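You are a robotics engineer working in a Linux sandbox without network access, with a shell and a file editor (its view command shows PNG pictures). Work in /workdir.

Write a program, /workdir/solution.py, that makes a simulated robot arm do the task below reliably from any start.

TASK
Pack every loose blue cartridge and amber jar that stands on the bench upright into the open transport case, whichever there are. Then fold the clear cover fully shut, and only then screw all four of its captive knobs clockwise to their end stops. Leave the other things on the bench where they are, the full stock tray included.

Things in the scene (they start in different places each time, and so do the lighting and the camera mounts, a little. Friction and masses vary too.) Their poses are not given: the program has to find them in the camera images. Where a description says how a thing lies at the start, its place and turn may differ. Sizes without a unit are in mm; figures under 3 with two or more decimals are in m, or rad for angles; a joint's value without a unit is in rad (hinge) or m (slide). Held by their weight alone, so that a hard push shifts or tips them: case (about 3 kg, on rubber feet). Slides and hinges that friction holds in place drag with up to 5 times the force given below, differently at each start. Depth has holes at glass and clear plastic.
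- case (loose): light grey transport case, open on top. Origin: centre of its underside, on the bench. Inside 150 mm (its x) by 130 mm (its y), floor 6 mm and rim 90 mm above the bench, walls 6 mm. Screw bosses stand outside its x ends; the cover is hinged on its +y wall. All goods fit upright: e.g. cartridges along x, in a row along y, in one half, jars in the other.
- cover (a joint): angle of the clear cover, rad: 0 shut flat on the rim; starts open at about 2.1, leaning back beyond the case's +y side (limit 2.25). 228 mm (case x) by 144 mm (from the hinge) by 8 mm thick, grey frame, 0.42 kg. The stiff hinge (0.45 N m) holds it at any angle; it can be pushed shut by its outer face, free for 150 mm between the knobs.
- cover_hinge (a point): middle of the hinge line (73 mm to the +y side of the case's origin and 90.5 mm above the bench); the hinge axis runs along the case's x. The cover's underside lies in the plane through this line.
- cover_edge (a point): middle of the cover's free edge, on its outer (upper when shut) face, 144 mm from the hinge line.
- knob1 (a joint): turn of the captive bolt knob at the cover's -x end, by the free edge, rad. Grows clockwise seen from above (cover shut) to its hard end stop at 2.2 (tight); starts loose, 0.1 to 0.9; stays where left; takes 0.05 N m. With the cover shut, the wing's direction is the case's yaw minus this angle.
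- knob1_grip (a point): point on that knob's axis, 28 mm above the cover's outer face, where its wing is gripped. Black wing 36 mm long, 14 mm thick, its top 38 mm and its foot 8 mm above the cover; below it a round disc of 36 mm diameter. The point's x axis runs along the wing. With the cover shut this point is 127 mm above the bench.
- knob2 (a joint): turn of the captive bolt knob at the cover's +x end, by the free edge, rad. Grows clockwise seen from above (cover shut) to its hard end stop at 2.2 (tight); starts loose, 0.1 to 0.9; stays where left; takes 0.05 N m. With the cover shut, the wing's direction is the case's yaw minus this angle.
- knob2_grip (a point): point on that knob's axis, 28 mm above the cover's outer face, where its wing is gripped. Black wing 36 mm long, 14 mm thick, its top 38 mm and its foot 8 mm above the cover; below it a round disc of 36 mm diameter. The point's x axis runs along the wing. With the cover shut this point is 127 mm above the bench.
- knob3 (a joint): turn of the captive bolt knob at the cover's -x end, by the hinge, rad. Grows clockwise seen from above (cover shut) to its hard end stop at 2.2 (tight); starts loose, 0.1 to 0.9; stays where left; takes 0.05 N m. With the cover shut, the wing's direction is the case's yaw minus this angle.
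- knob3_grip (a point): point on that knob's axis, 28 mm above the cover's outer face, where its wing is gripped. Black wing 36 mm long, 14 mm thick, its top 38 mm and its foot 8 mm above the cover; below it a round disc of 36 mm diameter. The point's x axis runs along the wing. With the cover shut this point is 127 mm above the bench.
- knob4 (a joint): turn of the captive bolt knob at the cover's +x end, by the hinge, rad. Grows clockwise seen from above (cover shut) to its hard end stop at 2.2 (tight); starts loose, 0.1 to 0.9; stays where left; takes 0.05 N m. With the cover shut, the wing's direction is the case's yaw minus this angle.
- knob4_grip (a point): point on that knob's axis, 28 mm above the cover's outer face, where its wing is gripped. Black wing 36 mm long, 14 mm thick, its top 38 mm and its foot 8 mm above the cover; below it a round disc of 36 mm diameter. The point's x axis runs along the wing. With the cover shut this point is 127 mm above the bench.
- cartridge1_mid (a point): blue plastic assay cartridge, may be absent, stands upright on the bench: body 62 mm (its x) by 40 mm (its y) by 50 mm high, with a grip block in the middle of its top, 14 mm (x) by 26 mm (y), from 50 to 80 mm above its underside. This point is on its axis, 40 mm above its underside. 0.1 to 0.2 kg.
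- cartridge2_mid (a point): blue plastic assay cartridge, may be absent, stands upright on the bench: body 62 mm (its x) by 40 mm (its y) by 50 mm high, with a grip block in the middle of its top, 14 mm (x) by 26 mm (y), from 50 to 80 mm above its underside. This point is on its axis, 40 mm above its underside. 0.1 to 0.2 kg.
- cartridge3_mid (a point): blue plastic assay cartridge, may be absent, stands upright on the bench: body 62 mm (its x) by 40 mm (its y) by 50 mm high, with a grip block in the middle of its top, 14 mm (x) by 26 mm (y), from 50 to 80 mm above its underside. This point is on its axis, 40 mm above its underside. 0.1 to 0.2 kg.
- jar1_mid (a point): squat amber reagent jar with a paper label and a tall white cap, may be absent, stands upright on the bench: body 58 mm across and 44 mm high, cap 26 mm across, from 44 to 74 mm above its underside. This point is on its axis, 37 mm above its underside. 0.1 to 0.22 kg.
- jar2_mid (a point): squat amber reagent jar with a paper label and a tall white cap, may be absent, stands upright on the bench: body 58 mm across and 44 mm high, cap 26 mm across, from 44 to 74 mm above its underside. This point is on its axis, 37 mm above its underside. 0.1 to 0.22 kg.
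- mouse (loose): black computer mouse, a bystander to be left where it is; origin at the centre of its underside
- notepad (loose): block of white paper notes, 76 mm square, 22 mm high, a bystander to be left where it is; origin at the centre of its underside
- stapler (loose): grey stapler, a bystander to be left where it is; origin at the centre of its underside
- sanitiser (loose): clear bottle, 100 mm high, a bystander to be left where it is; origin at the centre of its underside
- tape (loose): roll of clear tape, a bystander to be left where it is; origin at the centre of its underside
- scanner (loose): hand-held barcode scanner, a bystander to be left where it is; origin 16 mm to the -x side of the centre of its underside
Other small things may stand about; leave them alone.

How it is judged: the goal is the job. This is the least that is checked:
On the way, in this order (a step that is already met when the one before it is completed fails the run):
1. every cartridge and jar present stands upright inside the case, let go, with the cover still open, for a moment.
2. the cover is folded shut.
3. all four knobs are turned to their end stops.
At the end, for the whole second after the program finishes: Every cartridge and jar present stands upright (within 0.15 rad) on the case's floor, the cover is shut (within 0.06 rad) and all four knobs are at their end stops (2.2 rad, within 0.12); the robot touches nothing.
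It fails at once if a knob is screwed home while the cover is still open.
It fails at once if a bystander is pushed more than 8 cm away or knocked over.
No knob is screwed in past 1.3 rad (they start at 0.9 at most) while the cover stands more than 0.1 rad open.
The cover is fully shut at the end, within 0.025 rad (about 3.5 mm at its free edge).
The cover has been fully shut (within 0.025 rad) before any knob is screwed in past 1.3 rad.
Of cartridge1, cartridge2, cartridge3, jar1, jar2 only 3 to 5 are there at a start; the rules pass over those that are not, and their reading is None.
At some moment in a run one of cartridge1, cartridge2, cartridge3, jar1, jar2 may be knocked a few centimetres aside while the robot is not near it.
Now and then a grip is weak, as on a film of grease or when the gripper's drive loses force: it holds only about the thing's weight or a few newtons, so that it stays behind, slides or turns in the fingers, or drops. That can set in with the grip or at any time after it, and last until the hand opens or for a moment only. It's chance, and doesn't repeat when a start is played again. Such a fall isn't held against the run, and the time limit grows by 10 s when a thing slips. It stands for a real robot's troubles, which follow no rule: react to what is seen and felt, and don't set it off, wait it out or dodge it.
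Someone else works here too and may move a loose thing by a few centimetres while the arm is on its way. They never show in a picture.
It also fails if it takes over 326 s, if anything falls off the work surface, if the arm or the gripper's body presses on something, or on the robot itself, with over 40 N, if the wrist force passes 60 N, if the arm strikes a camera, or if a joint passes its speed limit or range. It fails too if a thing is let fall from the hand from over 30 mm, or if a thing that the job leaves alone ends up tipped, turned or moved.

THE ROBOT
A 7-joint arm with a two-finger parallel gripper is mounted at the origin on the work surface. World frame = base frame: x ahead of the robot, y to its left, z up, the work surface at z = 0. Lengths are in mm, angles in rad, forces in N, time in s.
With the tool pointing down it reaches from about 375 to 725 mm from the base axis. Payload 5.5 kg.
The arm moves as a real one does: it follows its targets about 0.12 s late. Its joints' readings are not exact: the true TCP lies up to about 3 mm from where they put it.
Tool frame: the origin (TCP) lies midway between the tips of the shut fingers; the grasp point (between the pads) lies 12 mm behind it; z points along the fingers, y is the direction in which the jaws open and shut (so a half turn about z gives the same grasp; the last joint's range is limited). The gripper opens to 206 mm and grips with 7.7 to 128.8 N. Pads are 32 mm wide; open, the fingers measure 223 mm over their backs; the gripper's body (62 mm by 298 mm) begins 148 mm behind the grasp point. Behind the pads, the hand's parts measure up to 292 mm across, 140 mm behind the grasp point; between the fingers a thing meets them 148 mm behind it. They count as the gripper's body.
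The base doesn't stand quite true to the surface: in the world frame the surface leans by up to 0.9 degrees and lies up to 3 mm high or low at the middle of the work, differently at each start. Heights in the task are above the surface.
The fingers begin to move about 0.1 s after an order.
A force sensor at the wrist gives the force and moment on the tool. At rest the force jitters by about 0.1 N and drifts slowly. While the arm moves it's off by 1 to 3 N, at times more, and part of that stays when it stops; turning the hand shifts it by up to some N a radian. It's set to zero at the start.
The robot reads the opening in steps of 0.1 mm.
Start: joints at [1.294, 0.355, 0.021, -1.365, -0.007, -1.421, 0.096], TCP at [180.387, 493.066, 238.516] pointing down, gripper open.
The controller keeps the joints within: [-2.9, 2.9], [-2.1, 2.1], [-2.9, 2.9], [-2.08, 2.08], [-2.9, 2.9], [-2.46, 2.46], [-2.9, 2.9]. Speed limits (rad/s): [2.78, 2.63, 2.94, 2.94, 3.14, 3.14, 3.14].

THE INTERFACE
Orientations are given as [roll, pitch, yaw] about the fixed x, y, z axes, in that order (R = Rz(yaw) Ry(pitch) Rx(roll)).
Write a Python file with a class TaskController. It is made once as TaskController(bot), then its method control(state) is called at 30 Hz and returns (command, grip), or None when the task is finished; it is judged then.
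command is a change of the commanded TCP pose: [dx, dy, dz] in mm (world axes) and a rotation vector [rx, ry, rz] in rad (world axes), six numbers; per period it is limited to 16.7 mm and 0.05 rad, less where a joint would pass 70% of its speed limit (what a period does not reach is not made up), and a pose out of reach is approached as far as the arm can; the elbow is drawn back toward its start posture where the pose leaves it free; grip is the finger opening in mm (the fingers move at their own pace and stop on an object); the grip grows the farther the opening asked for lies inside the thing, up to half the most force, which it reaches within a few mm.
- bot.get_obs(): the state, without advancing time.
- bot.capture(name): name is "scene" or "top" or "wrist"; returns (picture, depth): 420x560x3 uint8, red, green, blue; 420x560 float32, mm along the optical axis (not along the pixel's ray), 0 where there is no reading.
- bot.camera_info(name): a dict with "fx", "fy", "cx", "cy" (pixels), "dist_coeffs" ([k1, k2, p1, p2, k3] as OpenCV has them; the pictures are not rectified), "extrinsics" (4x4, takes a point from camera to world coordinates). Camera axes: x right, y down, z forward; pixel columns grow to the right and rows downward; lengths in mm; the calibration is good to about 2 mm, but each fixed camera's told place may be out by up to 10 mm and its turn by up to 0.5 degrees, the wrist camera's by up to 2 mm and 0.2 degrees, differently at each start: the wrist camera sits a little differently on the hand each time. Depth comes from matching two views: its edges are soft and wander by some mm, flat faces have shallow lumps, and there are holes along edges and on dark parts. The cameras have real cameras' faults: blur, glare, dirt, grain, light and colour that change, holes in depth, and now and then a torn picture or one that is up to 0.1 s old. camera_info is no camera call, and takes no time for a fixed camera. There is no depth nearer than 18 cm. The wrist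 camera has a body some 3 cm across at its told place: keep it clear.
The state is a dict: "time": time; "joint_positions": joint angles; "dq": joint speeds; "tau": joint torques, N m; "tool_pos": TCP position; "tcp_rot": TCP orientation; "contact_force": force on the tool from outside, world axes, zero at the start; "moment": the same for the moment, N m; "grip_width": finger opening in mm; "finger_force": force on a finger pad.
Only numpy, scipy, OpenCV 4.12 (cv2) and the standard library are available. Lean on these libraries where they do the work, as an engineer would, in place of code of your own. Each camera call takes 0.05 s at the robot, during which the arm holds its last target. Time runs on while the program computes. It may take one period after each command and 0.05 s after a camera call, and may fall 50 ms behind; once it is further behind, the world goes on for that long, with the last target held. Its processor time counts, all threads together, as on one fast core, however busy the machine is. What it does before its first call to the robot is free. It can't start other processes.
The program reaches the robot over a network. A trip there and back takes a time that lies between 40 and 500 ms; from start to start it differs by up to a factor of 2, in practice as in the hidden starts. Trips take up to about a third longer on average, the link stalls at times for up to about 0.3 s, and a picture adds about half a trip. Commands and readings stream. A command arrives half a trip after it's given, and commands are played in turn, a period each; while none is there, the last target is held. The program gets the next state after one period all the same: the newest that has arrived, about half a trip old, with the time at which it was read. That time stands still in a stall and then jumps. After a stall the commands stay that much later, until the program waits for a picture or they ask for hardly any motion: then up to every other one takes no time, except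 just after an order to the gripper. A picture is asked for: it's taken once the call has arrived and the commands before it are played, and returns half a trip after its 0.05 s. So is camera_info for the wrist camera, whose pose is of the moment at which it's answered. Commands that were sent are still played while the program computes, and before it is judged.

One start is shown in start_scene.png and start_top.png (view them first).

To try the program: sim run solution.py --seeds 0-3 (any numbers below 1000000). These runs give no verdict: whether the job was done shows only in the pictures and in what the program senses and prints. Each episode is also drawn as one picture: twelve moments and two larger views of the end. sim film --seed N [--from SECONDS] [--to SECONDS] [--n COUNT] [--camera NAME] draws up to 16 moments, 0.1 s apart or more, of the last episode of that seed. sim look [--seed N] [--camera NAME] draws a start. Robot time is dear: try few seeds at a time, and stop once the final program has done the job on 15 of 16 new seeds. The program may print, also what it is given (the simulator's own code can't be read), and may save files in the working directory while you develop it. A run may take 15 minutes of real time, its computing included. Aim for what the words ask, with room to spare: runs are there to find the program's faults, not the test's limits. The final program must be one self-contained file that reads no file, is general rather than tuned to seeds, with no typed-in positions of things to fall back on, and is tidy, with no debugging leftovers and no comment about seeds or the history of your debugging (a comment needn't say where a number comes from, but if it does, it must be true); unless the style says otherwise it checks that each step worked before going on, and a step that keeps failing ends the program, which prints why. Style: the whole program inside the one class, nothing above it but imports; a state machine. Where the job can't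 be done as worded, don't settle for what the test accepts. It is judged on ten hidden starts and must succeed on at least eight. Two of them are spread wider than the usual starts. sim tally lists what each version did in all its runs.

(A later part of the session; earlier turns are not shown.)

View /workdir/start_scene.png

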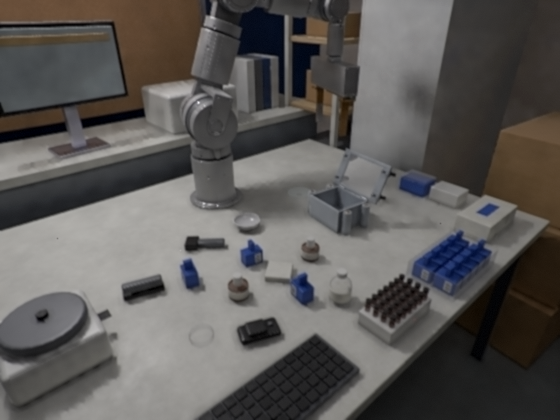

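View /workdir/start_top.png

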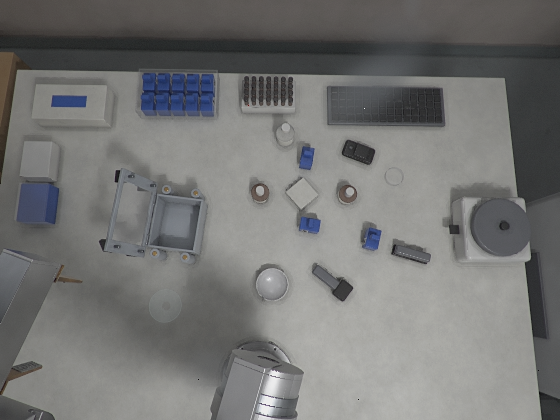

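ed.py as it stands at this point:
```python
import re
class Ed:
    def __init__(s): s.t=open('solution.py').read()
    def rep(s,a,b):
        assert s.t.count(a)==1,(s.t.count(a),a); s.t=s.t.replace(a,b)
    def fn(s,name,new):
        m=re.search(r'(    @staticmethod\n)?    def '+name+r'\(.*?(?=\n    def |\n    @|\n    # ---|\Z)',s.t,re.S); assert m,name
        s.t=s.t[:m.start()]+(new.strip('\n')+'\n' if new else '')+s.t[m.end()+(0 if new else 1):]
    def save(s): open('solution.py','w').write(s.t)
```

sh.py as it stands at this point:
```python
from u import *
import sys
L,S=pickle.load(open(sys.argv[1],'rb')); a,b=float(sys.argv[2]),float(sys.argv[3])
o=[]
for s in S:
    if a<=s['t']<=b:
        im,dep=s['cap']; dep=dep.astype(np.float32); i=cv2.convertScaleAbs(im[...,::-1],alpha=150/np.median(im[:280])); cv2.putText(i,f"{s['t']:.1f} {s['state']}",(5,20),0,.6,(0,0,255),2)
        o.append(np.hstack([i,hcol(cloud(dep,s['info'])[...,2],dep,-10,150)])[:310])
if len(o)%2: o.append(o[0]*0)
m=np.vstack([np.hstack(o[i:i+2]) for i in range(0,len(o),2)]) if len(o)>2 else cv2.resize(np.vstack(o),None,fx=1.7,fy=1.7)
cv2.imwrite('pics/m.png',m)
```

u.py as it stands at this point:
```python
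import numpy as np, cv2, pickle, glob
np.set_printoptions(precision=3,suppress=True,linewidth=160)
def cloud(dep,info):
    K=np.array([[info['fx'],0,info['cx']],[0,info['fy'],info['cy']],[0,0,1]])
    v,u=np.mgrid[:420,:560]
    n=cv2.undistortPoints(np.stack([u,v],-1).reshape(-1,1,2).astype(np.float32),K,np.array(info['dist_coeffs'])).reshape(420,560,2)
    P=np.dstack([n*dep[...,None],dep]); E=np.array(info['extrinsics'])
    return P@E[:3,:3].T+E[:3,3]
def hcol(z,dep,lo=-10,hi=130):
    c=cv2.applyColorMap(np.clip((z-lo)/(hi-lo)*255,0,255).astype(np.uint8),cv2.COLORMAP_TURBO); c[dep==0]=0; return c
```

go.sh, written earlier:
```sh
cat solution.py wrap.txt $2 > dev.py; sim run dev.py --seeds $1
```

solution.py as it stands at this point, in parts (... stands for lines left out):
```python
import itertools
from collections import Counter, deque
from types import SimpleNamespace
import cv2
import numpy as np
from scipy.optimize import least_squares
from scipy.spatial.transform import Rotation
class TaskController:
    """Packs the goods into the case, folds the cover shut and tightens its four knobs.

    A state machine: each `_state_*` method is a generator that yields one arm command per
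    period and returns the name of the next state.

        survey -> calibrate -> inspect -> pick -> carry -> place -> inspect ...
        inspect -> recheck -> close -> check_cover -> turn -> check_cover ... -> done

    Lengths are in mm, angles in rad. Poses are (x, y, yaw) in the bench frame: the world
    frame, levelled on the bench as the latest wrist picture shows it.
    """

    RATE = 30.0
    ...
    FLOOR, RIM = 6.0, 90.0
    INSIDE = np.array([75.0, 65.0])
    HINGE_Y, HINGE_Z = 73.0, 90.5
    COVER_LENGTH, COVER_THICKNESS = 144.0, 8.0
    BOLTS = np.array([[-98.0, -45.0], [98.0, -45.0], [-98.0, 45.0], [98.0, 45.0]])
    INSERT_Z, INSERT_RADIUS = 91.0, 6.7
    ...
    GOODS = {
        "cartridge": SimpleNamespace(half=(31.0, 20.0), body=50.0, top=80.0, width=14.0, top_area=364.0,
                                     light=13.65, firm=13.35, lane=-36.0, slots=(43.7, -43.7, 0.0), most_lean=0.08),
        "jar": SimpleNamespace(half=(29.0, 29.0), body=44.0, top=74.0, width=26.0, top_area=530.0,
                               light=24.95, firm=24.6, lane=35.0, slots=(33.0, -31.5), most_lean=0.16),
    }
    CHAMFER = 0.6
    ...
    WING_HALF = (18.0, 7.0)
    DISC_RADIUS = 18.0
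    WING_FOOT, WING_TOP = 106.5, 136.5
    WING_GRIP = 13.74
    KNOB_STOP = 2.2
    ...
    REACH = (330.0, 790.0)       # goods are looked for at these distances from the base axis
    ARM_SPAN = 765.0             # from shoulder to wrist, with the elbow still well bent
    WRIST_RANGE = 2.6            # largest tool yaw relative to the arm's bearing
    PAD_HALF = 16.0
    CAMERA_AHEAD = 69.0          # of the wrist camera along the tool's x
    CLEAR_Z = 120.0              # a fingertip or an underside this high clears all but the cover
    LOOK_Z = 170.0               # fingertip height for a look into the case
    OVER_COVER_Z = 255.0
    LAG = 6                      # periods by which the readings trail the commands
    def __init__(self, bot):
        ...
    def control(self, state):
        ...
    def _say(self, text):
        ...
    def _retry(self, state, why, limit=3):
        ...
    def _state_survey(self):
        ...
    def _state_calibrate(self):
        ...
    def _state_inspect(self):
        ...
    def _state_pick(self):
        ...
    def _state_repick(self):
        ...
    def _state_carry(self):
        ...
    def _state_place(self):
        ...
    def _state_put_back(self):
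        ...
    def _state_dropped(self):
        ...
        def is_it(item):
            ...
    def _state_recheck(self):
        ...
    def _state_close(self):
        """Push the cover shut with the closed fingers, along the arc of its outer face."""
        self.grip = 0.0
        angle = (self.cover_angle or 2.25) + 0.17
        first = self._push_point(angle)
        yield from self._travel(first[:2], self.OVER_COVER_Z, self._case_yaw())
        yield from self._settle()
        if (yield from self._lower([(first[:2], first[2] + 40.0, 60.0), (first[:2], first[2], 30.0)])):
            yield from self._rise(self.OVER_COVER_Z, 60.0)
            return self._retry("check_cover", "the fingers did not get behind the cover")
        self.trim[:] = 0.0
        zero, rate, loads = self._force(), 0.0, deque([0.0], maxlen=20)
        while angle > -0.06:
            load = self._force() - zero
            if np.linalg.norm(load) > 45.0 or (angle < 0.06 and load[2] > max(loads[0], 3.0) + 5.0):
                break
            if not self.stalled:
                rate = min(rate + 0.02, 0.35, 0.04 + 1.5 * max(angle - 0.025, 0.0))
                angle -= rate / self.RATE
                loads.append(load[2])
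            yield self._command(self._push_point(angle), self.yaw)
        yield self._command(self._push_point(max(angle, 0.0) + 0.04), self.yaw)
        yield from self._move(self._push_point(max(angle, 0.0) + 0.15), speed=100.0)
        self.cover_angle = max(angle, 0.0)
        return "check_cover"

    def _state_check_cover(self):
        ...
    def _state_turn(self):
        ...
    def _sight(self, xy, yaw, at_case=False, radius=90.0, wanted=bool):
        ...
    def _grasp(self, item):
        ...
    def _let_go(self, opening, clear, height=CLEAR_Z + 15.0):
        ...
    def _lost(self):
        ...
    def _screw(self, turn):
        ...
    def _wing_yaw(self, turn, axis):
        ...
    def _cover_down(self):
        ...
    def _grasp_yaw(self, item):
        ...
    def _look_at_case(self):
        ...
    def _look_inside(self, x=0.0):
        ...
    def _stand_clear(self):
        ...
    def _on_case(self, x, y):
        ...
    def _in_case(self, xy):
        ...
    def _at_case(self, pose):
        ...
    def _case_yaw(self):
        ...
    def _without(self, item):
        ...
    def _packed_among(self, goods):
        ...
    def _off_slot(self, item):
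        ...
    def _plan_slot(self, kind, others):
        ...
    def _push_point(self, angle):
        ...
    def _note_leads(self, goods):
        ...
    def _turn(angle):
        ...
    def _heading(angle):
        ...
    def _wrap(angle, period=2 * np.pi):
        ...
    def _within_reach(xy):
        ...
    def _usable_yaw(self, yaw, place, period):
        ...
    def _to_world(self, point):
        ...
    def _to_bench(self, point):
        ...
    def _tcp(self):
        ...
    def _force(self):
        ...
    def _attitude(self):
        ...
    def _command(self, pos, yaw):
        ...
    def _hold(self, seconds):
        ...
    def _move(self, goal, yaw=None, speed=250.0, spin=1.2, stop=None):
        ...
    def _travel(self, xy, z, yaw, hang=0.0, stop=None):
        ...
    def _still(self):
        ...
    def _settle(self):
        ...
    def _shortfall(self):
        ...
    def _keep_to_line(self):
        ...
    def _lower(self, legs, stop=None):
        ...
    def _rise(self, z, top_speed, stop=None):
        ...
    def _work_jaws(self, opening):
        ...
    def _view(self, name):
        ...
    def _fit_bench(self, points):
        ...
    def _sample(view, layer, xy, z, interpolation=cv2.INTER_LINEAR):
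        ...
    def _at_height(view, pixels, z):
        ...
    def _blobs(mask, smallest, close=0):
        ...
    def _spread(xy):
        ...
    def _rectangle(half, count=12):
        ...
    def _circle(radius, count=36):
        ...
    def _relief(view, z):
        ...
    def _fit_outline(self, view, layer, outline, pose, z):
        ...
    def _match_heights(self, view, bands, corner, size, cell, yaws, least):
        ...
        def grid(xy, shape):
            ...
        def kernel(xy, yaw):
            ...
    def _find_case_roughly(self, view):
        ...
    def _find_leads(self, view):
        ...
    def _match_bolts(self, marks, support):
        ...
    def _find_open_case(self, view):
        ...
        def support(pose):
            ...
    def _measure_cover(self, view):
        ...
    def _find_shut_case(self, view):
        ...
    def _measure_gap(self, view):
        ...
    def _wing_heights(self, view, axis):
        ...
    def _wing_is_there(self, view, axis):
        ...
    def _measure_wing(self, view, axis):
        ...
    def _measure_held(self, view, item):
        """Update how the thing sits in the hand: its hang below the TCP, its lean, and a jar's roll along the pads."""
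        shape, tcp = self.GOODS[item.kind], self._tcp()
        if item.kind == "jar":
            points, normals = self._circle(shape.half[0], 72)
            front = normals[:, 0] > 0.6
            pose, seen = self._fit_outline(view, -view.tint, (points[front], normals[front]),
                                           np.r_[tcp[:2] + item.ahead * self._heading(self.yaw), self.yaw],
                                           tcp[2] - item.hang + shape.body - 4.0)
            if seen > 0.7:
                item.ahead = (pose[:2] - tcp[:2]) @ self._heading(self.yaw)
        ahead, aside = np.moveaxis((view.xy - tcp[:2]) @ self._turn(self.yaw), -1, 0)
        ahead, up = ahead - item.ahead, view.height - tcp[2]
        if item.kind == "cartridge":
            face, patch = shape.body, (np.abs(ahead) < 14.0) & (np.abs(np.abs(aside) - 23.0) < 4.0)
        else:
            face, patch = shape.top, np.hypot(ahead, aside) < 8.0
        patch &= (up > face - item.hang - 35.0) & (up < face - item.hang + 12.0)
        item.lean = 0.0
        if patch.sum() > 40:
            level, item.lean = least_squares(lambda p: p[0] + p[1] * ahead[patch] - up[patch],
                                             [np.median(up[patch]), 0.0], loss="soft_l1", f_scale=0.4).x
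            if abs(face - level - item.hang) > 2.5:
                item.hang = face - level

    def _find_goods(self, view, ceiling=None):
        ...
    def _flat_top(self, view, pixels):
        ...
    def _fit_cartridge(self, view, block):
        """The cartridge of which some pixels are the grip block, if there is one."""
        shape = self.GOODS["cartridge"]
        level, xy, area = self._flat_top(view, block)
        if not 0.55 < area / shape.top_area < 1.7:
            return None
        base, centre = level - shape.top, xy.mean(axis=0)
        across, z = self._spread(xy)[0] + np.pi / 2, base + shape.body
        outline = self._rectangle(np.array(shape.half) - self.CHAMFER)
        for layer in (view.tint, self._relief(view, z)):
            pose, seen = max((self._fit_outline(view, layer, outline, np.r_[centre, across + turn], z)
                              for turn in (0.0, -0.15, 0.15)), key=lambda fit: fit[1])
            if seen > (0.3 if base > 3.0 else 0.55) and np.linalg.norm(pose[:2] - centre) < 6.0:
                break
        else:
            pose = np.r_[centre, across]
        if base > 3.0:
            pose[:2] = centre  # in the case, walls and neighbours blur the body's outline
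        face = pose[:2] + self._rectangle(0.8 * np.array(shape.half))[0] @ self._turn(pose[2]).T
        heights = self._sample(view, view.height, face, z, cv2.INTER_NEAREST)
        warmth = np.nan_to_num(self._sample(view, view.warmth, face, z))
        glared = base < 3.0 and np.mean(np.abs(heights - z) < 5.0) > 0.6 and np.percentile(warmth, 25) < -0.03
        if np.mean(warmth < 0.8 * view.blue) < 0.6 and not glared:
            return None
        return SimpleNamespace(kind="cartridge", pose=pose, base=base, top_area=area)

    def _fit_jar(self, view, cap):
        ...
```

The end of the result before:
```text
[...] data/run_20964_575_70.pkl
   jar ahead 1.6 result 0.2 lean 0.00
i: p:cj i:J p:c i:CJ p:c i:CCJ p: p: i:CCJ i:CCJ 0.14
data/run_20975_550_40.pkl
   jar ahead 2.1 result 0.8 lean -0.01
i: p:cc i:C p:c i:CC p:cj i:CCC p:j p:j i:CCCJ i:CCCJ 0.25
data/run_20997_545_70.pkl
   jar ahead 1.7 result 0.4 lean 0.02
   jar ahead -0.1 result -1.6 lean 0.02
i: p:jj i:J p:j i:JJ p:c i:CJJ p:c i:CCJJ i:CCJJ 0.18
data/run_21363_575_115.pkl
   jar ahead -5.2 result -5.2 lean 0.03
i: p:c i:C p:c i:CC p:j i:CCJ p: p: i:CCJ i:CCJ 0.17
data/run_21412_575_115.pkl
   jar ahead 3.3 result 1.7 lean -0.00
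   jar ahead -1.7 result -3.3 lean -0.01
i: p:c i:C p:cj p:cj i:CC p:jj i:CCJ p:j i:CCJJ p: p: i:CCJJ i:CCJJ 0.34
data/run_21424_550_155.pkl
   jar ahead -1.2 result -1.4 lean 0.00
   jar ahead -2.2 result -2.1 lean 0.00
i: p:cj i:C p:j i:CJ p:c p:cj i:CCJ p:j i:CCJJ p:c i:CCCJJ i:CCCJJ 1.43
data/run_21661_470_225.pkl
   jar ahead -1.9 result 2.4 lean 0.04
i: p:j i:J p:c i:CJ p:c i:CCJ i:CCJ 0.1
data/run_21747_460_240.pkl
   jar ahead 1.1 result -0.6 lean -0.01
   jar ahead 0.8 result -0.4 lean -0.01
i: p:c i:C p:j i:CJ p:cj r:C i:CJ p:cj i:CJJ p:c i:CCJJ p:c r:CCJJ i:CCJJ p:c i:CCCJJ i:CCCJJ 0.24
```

```bash
cd /workdir; cat > e7.py <<'E'
from ed import Ed
e=Ed()
e.rep("shape.body - 4.0)\n            if seen > 0.7:","shape.body - 9.0)  # top edge of the label\n            if seen > 0.7:")
e.rep("if not 0.55 < area / shape.top_area < 1.7:","if not 0.55 < area / shape.top_area < 1.7 or np.linalg.norm(xy[0]) > self.REACH[1] + 20.0:")
e.save()
E
python3 e7.py; cat > inj1.txt <<'E'

_Dev = TaskController
class TaskController(_Dev):
    ARM_SPAN = 735.0
    n=0; fired=set(); cnt=0; prev=None
    def control(s, st):
        if s.state!=s.prev:
            s.prev=s.state; s.cnt=0
            if s.state=='carry': s.n+=1
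        s.cnt+=1
        r=super().control(st)
        if r is None: return r
        c,g=r
        if s.state=='carry' and s.n==1 and 12<s.cnt<22: g=s.GOODS[s.item.kind].width+2
        if s.state=='turn' and 'k' not in s.fired and g<15:
            g=26; s.kk=1
        if s.state=='check_cover' and hasattr(s,'kk'): s.fired.add('k')
        return c,g
    def _state_place(s):
        if s.n in (3,4): s.item.ahead+= 12 if s.n==3 else 0; print('INJ offset',s.item.kind)
        return (yield from super()._state_place())
E
time sh go.sh 11-12 inj1.txt
```

```text
seed 11: ran (27.37 s, 0.48 s of it while the program computed)
  peaks (forces smoothed over 0.04 s; joint_speed as a share of its limit): {'wrist_N': 3.35, 'joint_speed': 0.39}; upsets: ['jar2 knocked at 25.6 s']
  printed:
    0.0 calibrate;    shift [-1.19 -1.81 -0.3 ] [12.78  3.39]
    7.6 inspect;    packed [] case [484.37 226.16  -0.24] cov 1.98
    11.6 pick; 19.0 carry; [ 20.0 s] the hand does not hold the thing; trying again
    20.0 dropped; [ 25.8 s] giving up: the jar that slipped is not standing upright anywhere near
    25.8 failed; 
     peaks {'calibrate': 4, 'inspect': 3, 'pick': 3, 'carry': 3, 'dropped': 4, 'failed': 1} ff [0, 33] Mz 0.03 q7 2.31
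     data/run_22054_470_225.pkl
seed 12: ran (32.98 s, 1.1 s of it while the program computed)
  peaks (forces smoothed over 0.04 s; joint_speed as a share of its limit): {'wrist_N': 21.03, 'joint_speed': 0.39}
  printed:
    0.0 calibrate;    shift [0.96 0.31 0.05] [ -1.75 -17.81]
    9.0 inspect;    packed [] case [572.89  52.2    0.2 ] cov 2.15
    12.9 pick; 24.0 carry; [ 25.0 s] the hand does not hold the thing; trying again
    25.0 dropped; [ 31.4 s] giving up: the cartridge that slipped is not standing upright anywhere near
    31.4 failed; 
     peaks {'calibrate': 3, 'inspect': 2, 'pick': 26, 'carry': 2, 'dropped': 4, 'failed': 1} ff [0, 24] Mz 0.06 q7 2.1
     data/run_22062_575_70.pkl
seed 11 drawn, picture: /workdir/pics/film_27_11.png
seed 12 drawn, picture: /workdir/pics/film_27_12.png
2 run

real	0m57.606s
user	0m0.053s
sys	0m0.010s
```

```bash
cd /workdir; python3 sh.py data/run_22054* 20 33; cp pics/m.png pics/m2.png; python3 sh.py data/run_22062* 25 33; python3 -c "
import cv2,numpy as np
cv2.imwrite('pics/m.png',np.vstack([cv2.imread('pics/m2.png'),cv2.imread('pics/m.png')]))"; sim film --seed 12 --from 24.2 --to 25.7 --n 16
```

View /workdir/pics/m.png

```text
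picture: /workdir/pics/part_0_12.png
```

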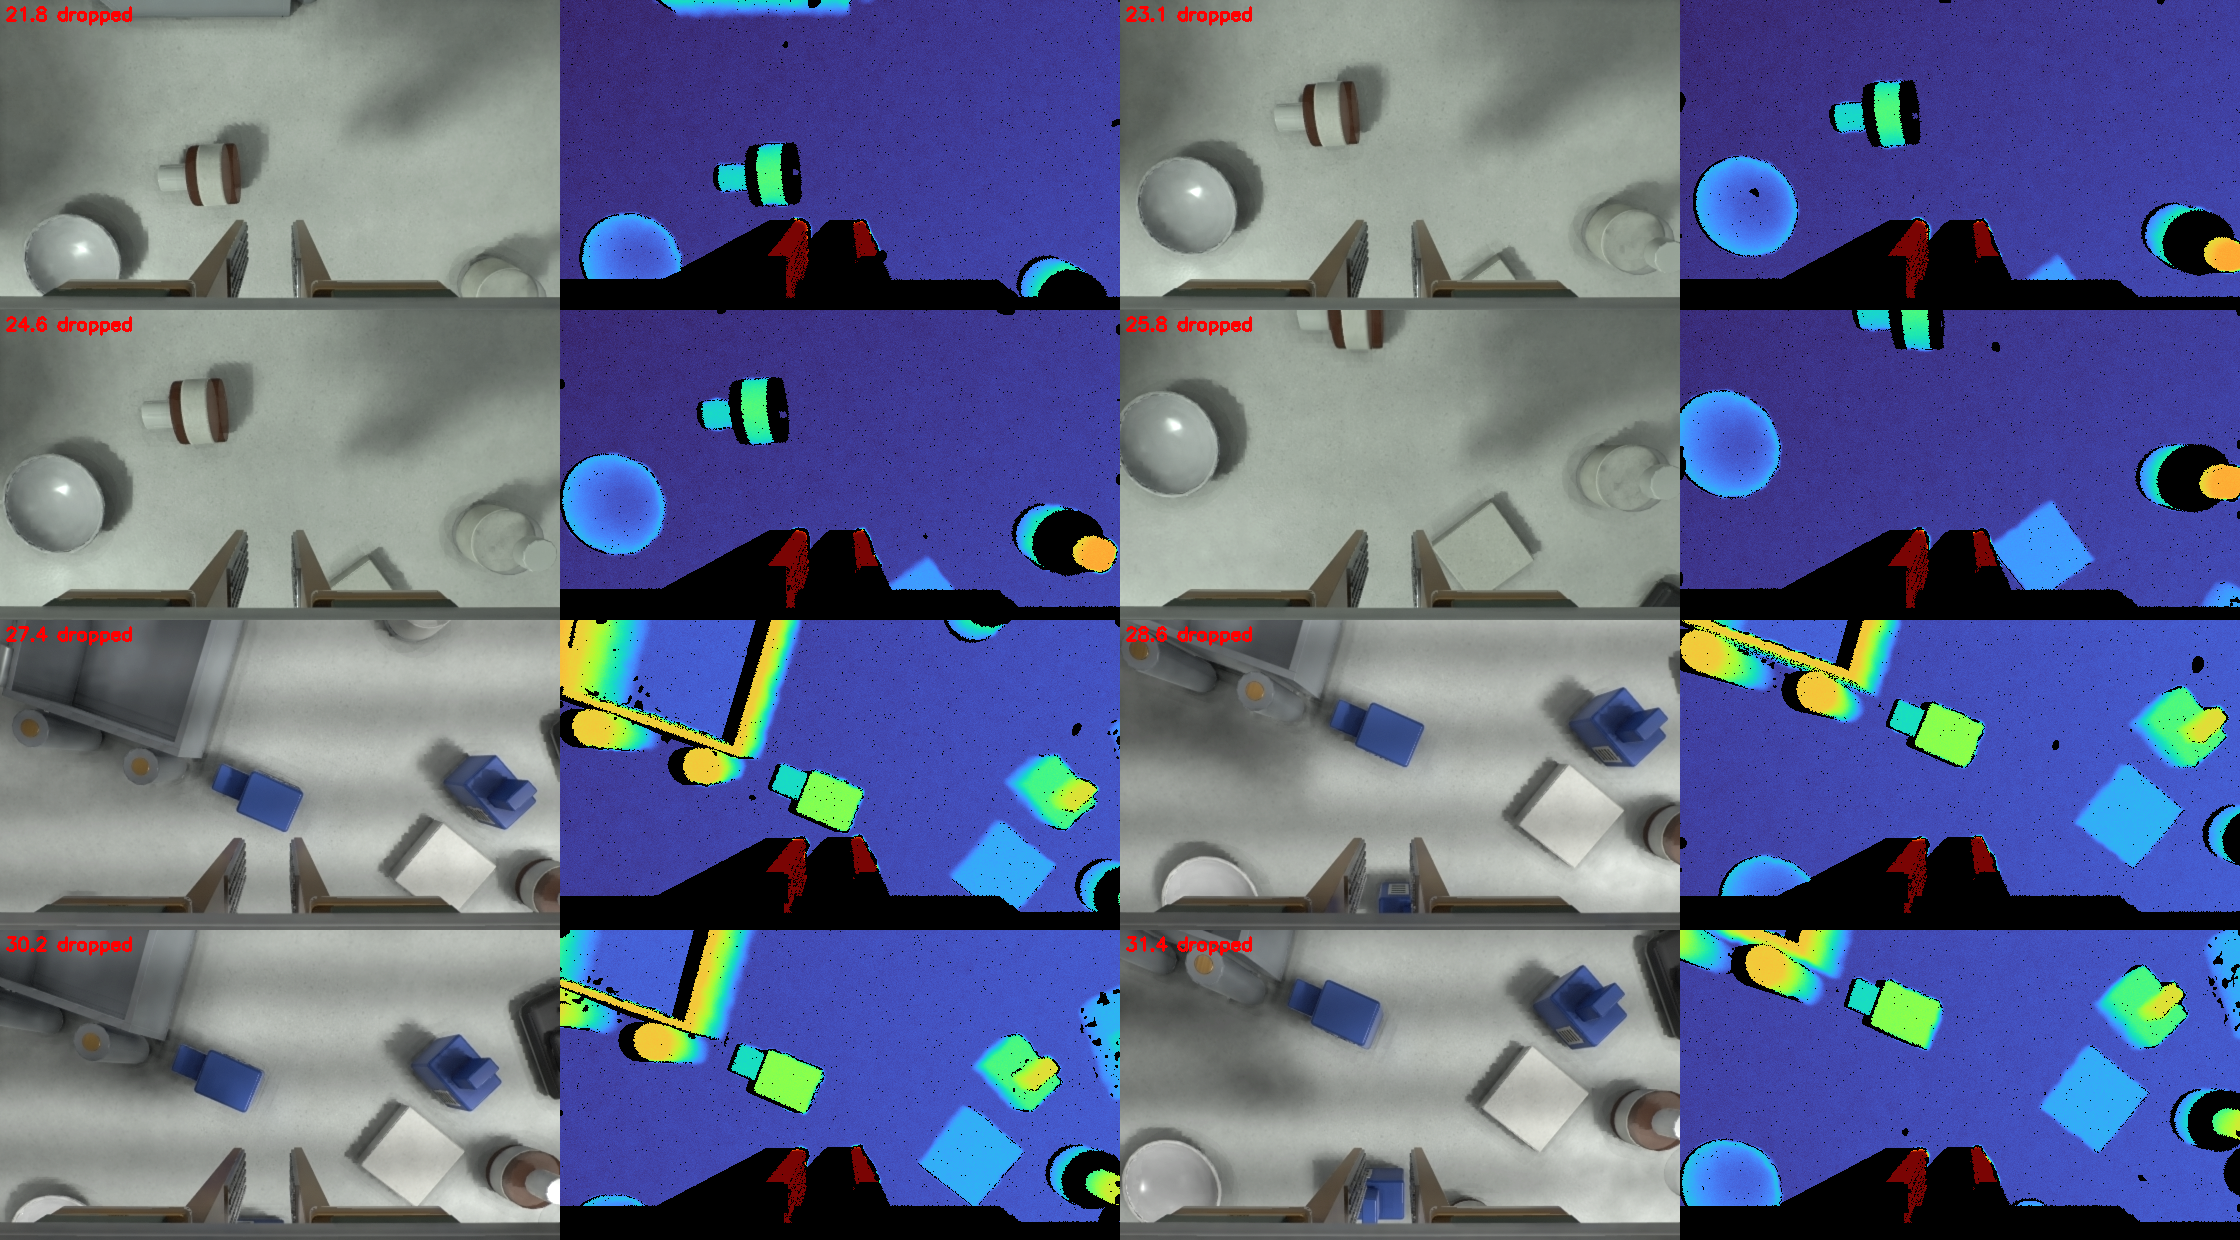

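```bash
cd /workdir; cat > a17.py <<'E'
from u import *
for f in sorted(glob.glob('data/run_2*')):
  L,S=pickle.load(open(f,'rb')); ev=[];n=0
  for i in range(25,len(L)):
    l=L[i]
    if 5<l[4]<25.2 and all(k[4]==l[4] for k in L[i-20:i]):
        exp=min(max(42*((14 if l[4]<20 else 25.4)-l[4]),8),55)
        if l[1]['finger_force']<0.55*exp: ev.append((l[0],round(l[1]['time'],2),round(l[1]['finger_force'],1),round(l[1]['grip_width'],2),l[4]))
  print(f,len(ev),ev[:3],ev[-2:])
E
python3 a17.py; sim tally | tail -30
```

```text
data/run_20497_550_40.pkl 3 [('carry', 63.46, 27.3, 13.96, 12.5), ('carry', 63.49, 13.2, 13.96, 12.5), ('carry', 63.52, 11.0, 13.96, 12.5)] [('carry', 63.49, 13.2, 13.96, 12.5), ('carry', 63.52, 11.0, 13.96, 12.5)]
data/run_20959_570_110.pkl 0 [] []
data/run_20964_575_70.pkl 0 [] []
data/run_20975_550_40.pkl 0 [] []
data/run_20997_545_70.pkl 0 [] []
data/run_21363_575_115.pkl 0 [] []
data/run_21412_575_115.pkl 2 [('pick', 22.62, 11.5, 13.96, 13.4), ('pick', 22.65, 10.5, 13.96, 13.4)] [('pick', 22.62, 11.5, 13.96, 13.4), ('pick', 22.65, 10.5, 13.96, 13.4)]
data/run_21424_550_155.pkl 0 [] []
data/run_21661_470_225.pkl 0 [] []
data/run_21747_460_240.pkl 3 [('repick', 140.18, 13.5, 13.96, 13.4), ('repick', 140.22, 9.7, 13.96, 13.4), ('repick', 140.25, 9.0, 13.96, 13.4)] [('repick', 140.22, 9.7, 13.96, 13.4), ('repick', 140.25, 9.0, 13.96, 13.4)]
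data/run_22054_470_225.pkl 12 [('carry', 19.57, 0.0, 26.31, 24.6), ('carry', 19.61, 0.0, 27.2, 24.6), ('carry', 19.64, 0.0, 27.64, 24.6)] [('carry', 19.91, 0.0, 25.72, 24.6), ('carry', 19.94, 0.0, 25.14, 24.6)]
data/run_22062_575_70.pkl 12 [('carry', 24.62, 0.0, 14.7, 13.35), ('carry', 24.65, 0.0, 15.43, 13.35), ('carry', 24.68, 0.0, 15.73, 13.35)] [('carry', 24.95, 0.0, 14.11, 13.35), ('carry', 24.98, 0.0, 13.82, 13.35)]
version 1, probe.py: 1 runs, on seeds 1; peak wrist force 0 N, highest fall 0 mm, largest shift of a thing to be left alone 0 mm
version 2, probe.py: 1 runs, on seeds 1; peak wrist force 4 N, highest fall 0 mm, largest shift of a thing to be left alone 0 mm
version 3, probe.py: 11 runs, on seeds 2-12; peak wrist force 0 N, highest fall 0 mm, largest shift of a thing to be left alone 0 mm
version 4, dev.py: 1 runs, on seeds 1; peak wrist force 42 N, highest fall 0 mm, largest shift of a thing to be left alone 0 mm
version 5, dev.py: 1 runs, on seeds 2; peak wrist force 45 N, highest fall 0 mm, largest shift of a thing to be left alone 0 mm
version 6, dev.py: 4 runs, on seeds 2-5; peak wrist force 47 N, highest fall 0 mm, largest shift of a thing to be left alone 0 mm
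version 7, dev.py: 6 runs, on seeds 6-11; peak wrist force 45 N, highest fall 0 mm, largest shift of a thing to be left alone 0 mm
version 8, dev.py: 2 runs, on seeds 11-12; peak wrist force 21 N, highest fall 101 mm, largest shift of a thing to be left alone 0 mm
The program as it stands hasn't run.
```

```bash
cd /workdir; sed -i 's/s.n==1 and 12<s.cnt<22/s.n==1 and s.cnt<10 and 0/' inj1.txt; python3 - <<'E'
s=open('inj1.txt').read()
s=s.replace("        return c,g\n","""        if s.state=='carry' and s.n==1 and np.linalg.norm(s.pos[:2]-s.spare_spot[:2])>(150 if s.item.kind=='jar' else 5) and s.dc<10: s.dc+=1; g=s.GOODS[s.item.kind].width+2
        if s.state=='place' and s.n==6 and s.pos[2]<130 and s.dd<10: s.dd+=1; g=s.GOODS[s.item.kind].width+2
        return c,g
""").replace("n=0;","n=0; dc=0; dd=0;").replace("s.item.ahead+= 12 if s.n==3 else 0","s.item.ahead+= 12*(1 if s._plan_slot(s.item.kind,s.packed).y<0 else -1)*(s.n==3 or s.item.kind=='jar')")
open('inj1.txt','w').write(s)
E
time sh go.sh 11-12 inj1.txt
```

```text
seed 11: ran (30.27 s, 0.66 s of it while the program computed)
  peaks (forces smoothed over 0.04 s; joint_speed as a share of its limit): {'wrist_N': 3.43, 'joint_speed': 0.4}; upsets: ['jar2 knocked at 27.5 s']
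  printed:
    0.0 calibrate;    shift [-1.22 -1.87 -0.32] [12.76  3.5 ]
    7.7 inspect;    packed [] case [484.44 226.23  -0.24] cov 1.98
    11.7 pick; 19.1 carry; [ 20.6 s] the hand does not hold the thing; trying again
    20.6 dropped; [ 28.7 s] giving up: the jar that slipped is not standing upright anywhere near
    28.7 failed; 
     peaks {'calibrate': 4, 'inspect': 3, 'pick': 4, 'carry': 4, 'dropped': 3, 'failed': 0} ff [0, 33] Mz 0.03 q7 2.31
     data/run_22177_470_225.pkl
seed 12: ran (33.15 s, 1.14 s of it while the program computed)
  peaks (forces smoothed over 0.04 s; joint_speed as a share of its limit): {'wrist_N': 21.5, 'joint_speed': 0.39}
  printed:
    0.0 calibrate;    shift [0.91 0.23 0.04] [ -1.85 -17.67]
    9.2 inspect;    packed [] case [572.81  52.21   0.2 ] cov 2.15
    13.1 pick; 23.8 carry; [ 24.6 s] the hand does not hold the thing; trying again
    24.6 dropped; [ 31.6 s] giving up: the cartridge that slipped is not standing upright anywhere near
    31.6 failed; 
     peaks {'calibrate': 4, 'inspect': 2, 'pick': 26, 'carry': 2, 'dropped': 4, 'failed': 1} ff [0, 24] Mz 0.06 q7 2.1
     data/run_22182_575_70.pkl
seed 11 drawn, picture: /workdir/pics/film_29_11.png
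seed 12 drawn, picture: /workdir/pics/film_29_12.png
2 run

real	0m53.792s
user	0m0.048s
sys	0m0.011s
```

```bash
cd /workdir; python3 sh.py data/run_22177* 20 25; cp pics/m.png pics/m2.png; python3 sh.py data/run_22182* 22 29; python3 -c "
import cv2,numpy as np
a,b=cv2.imread('pics/m2.png'),cv2.imread('pics/m.png'); f=lambda i:cv2.resize(i,(1400,i.shape[0]*1400//i.shape[1]))
cv2.imwrite('pics/m.png',np.vstack([f(a),f(b)]))"; sim film --seed 11 --from 19.9 --to 21.4 --n 16; sim tally | tail -2
```

View /workdir/pics/m.png

```text
picture: /workdir/pics/part_1_11.png
version 9, dev.py: 2 runs, on seeds 11-12; peak wrist force 22 N, highest fall 80 mm, largest shift of a thing to be left alone 0 mm
The program as it stands hasn't run.
```

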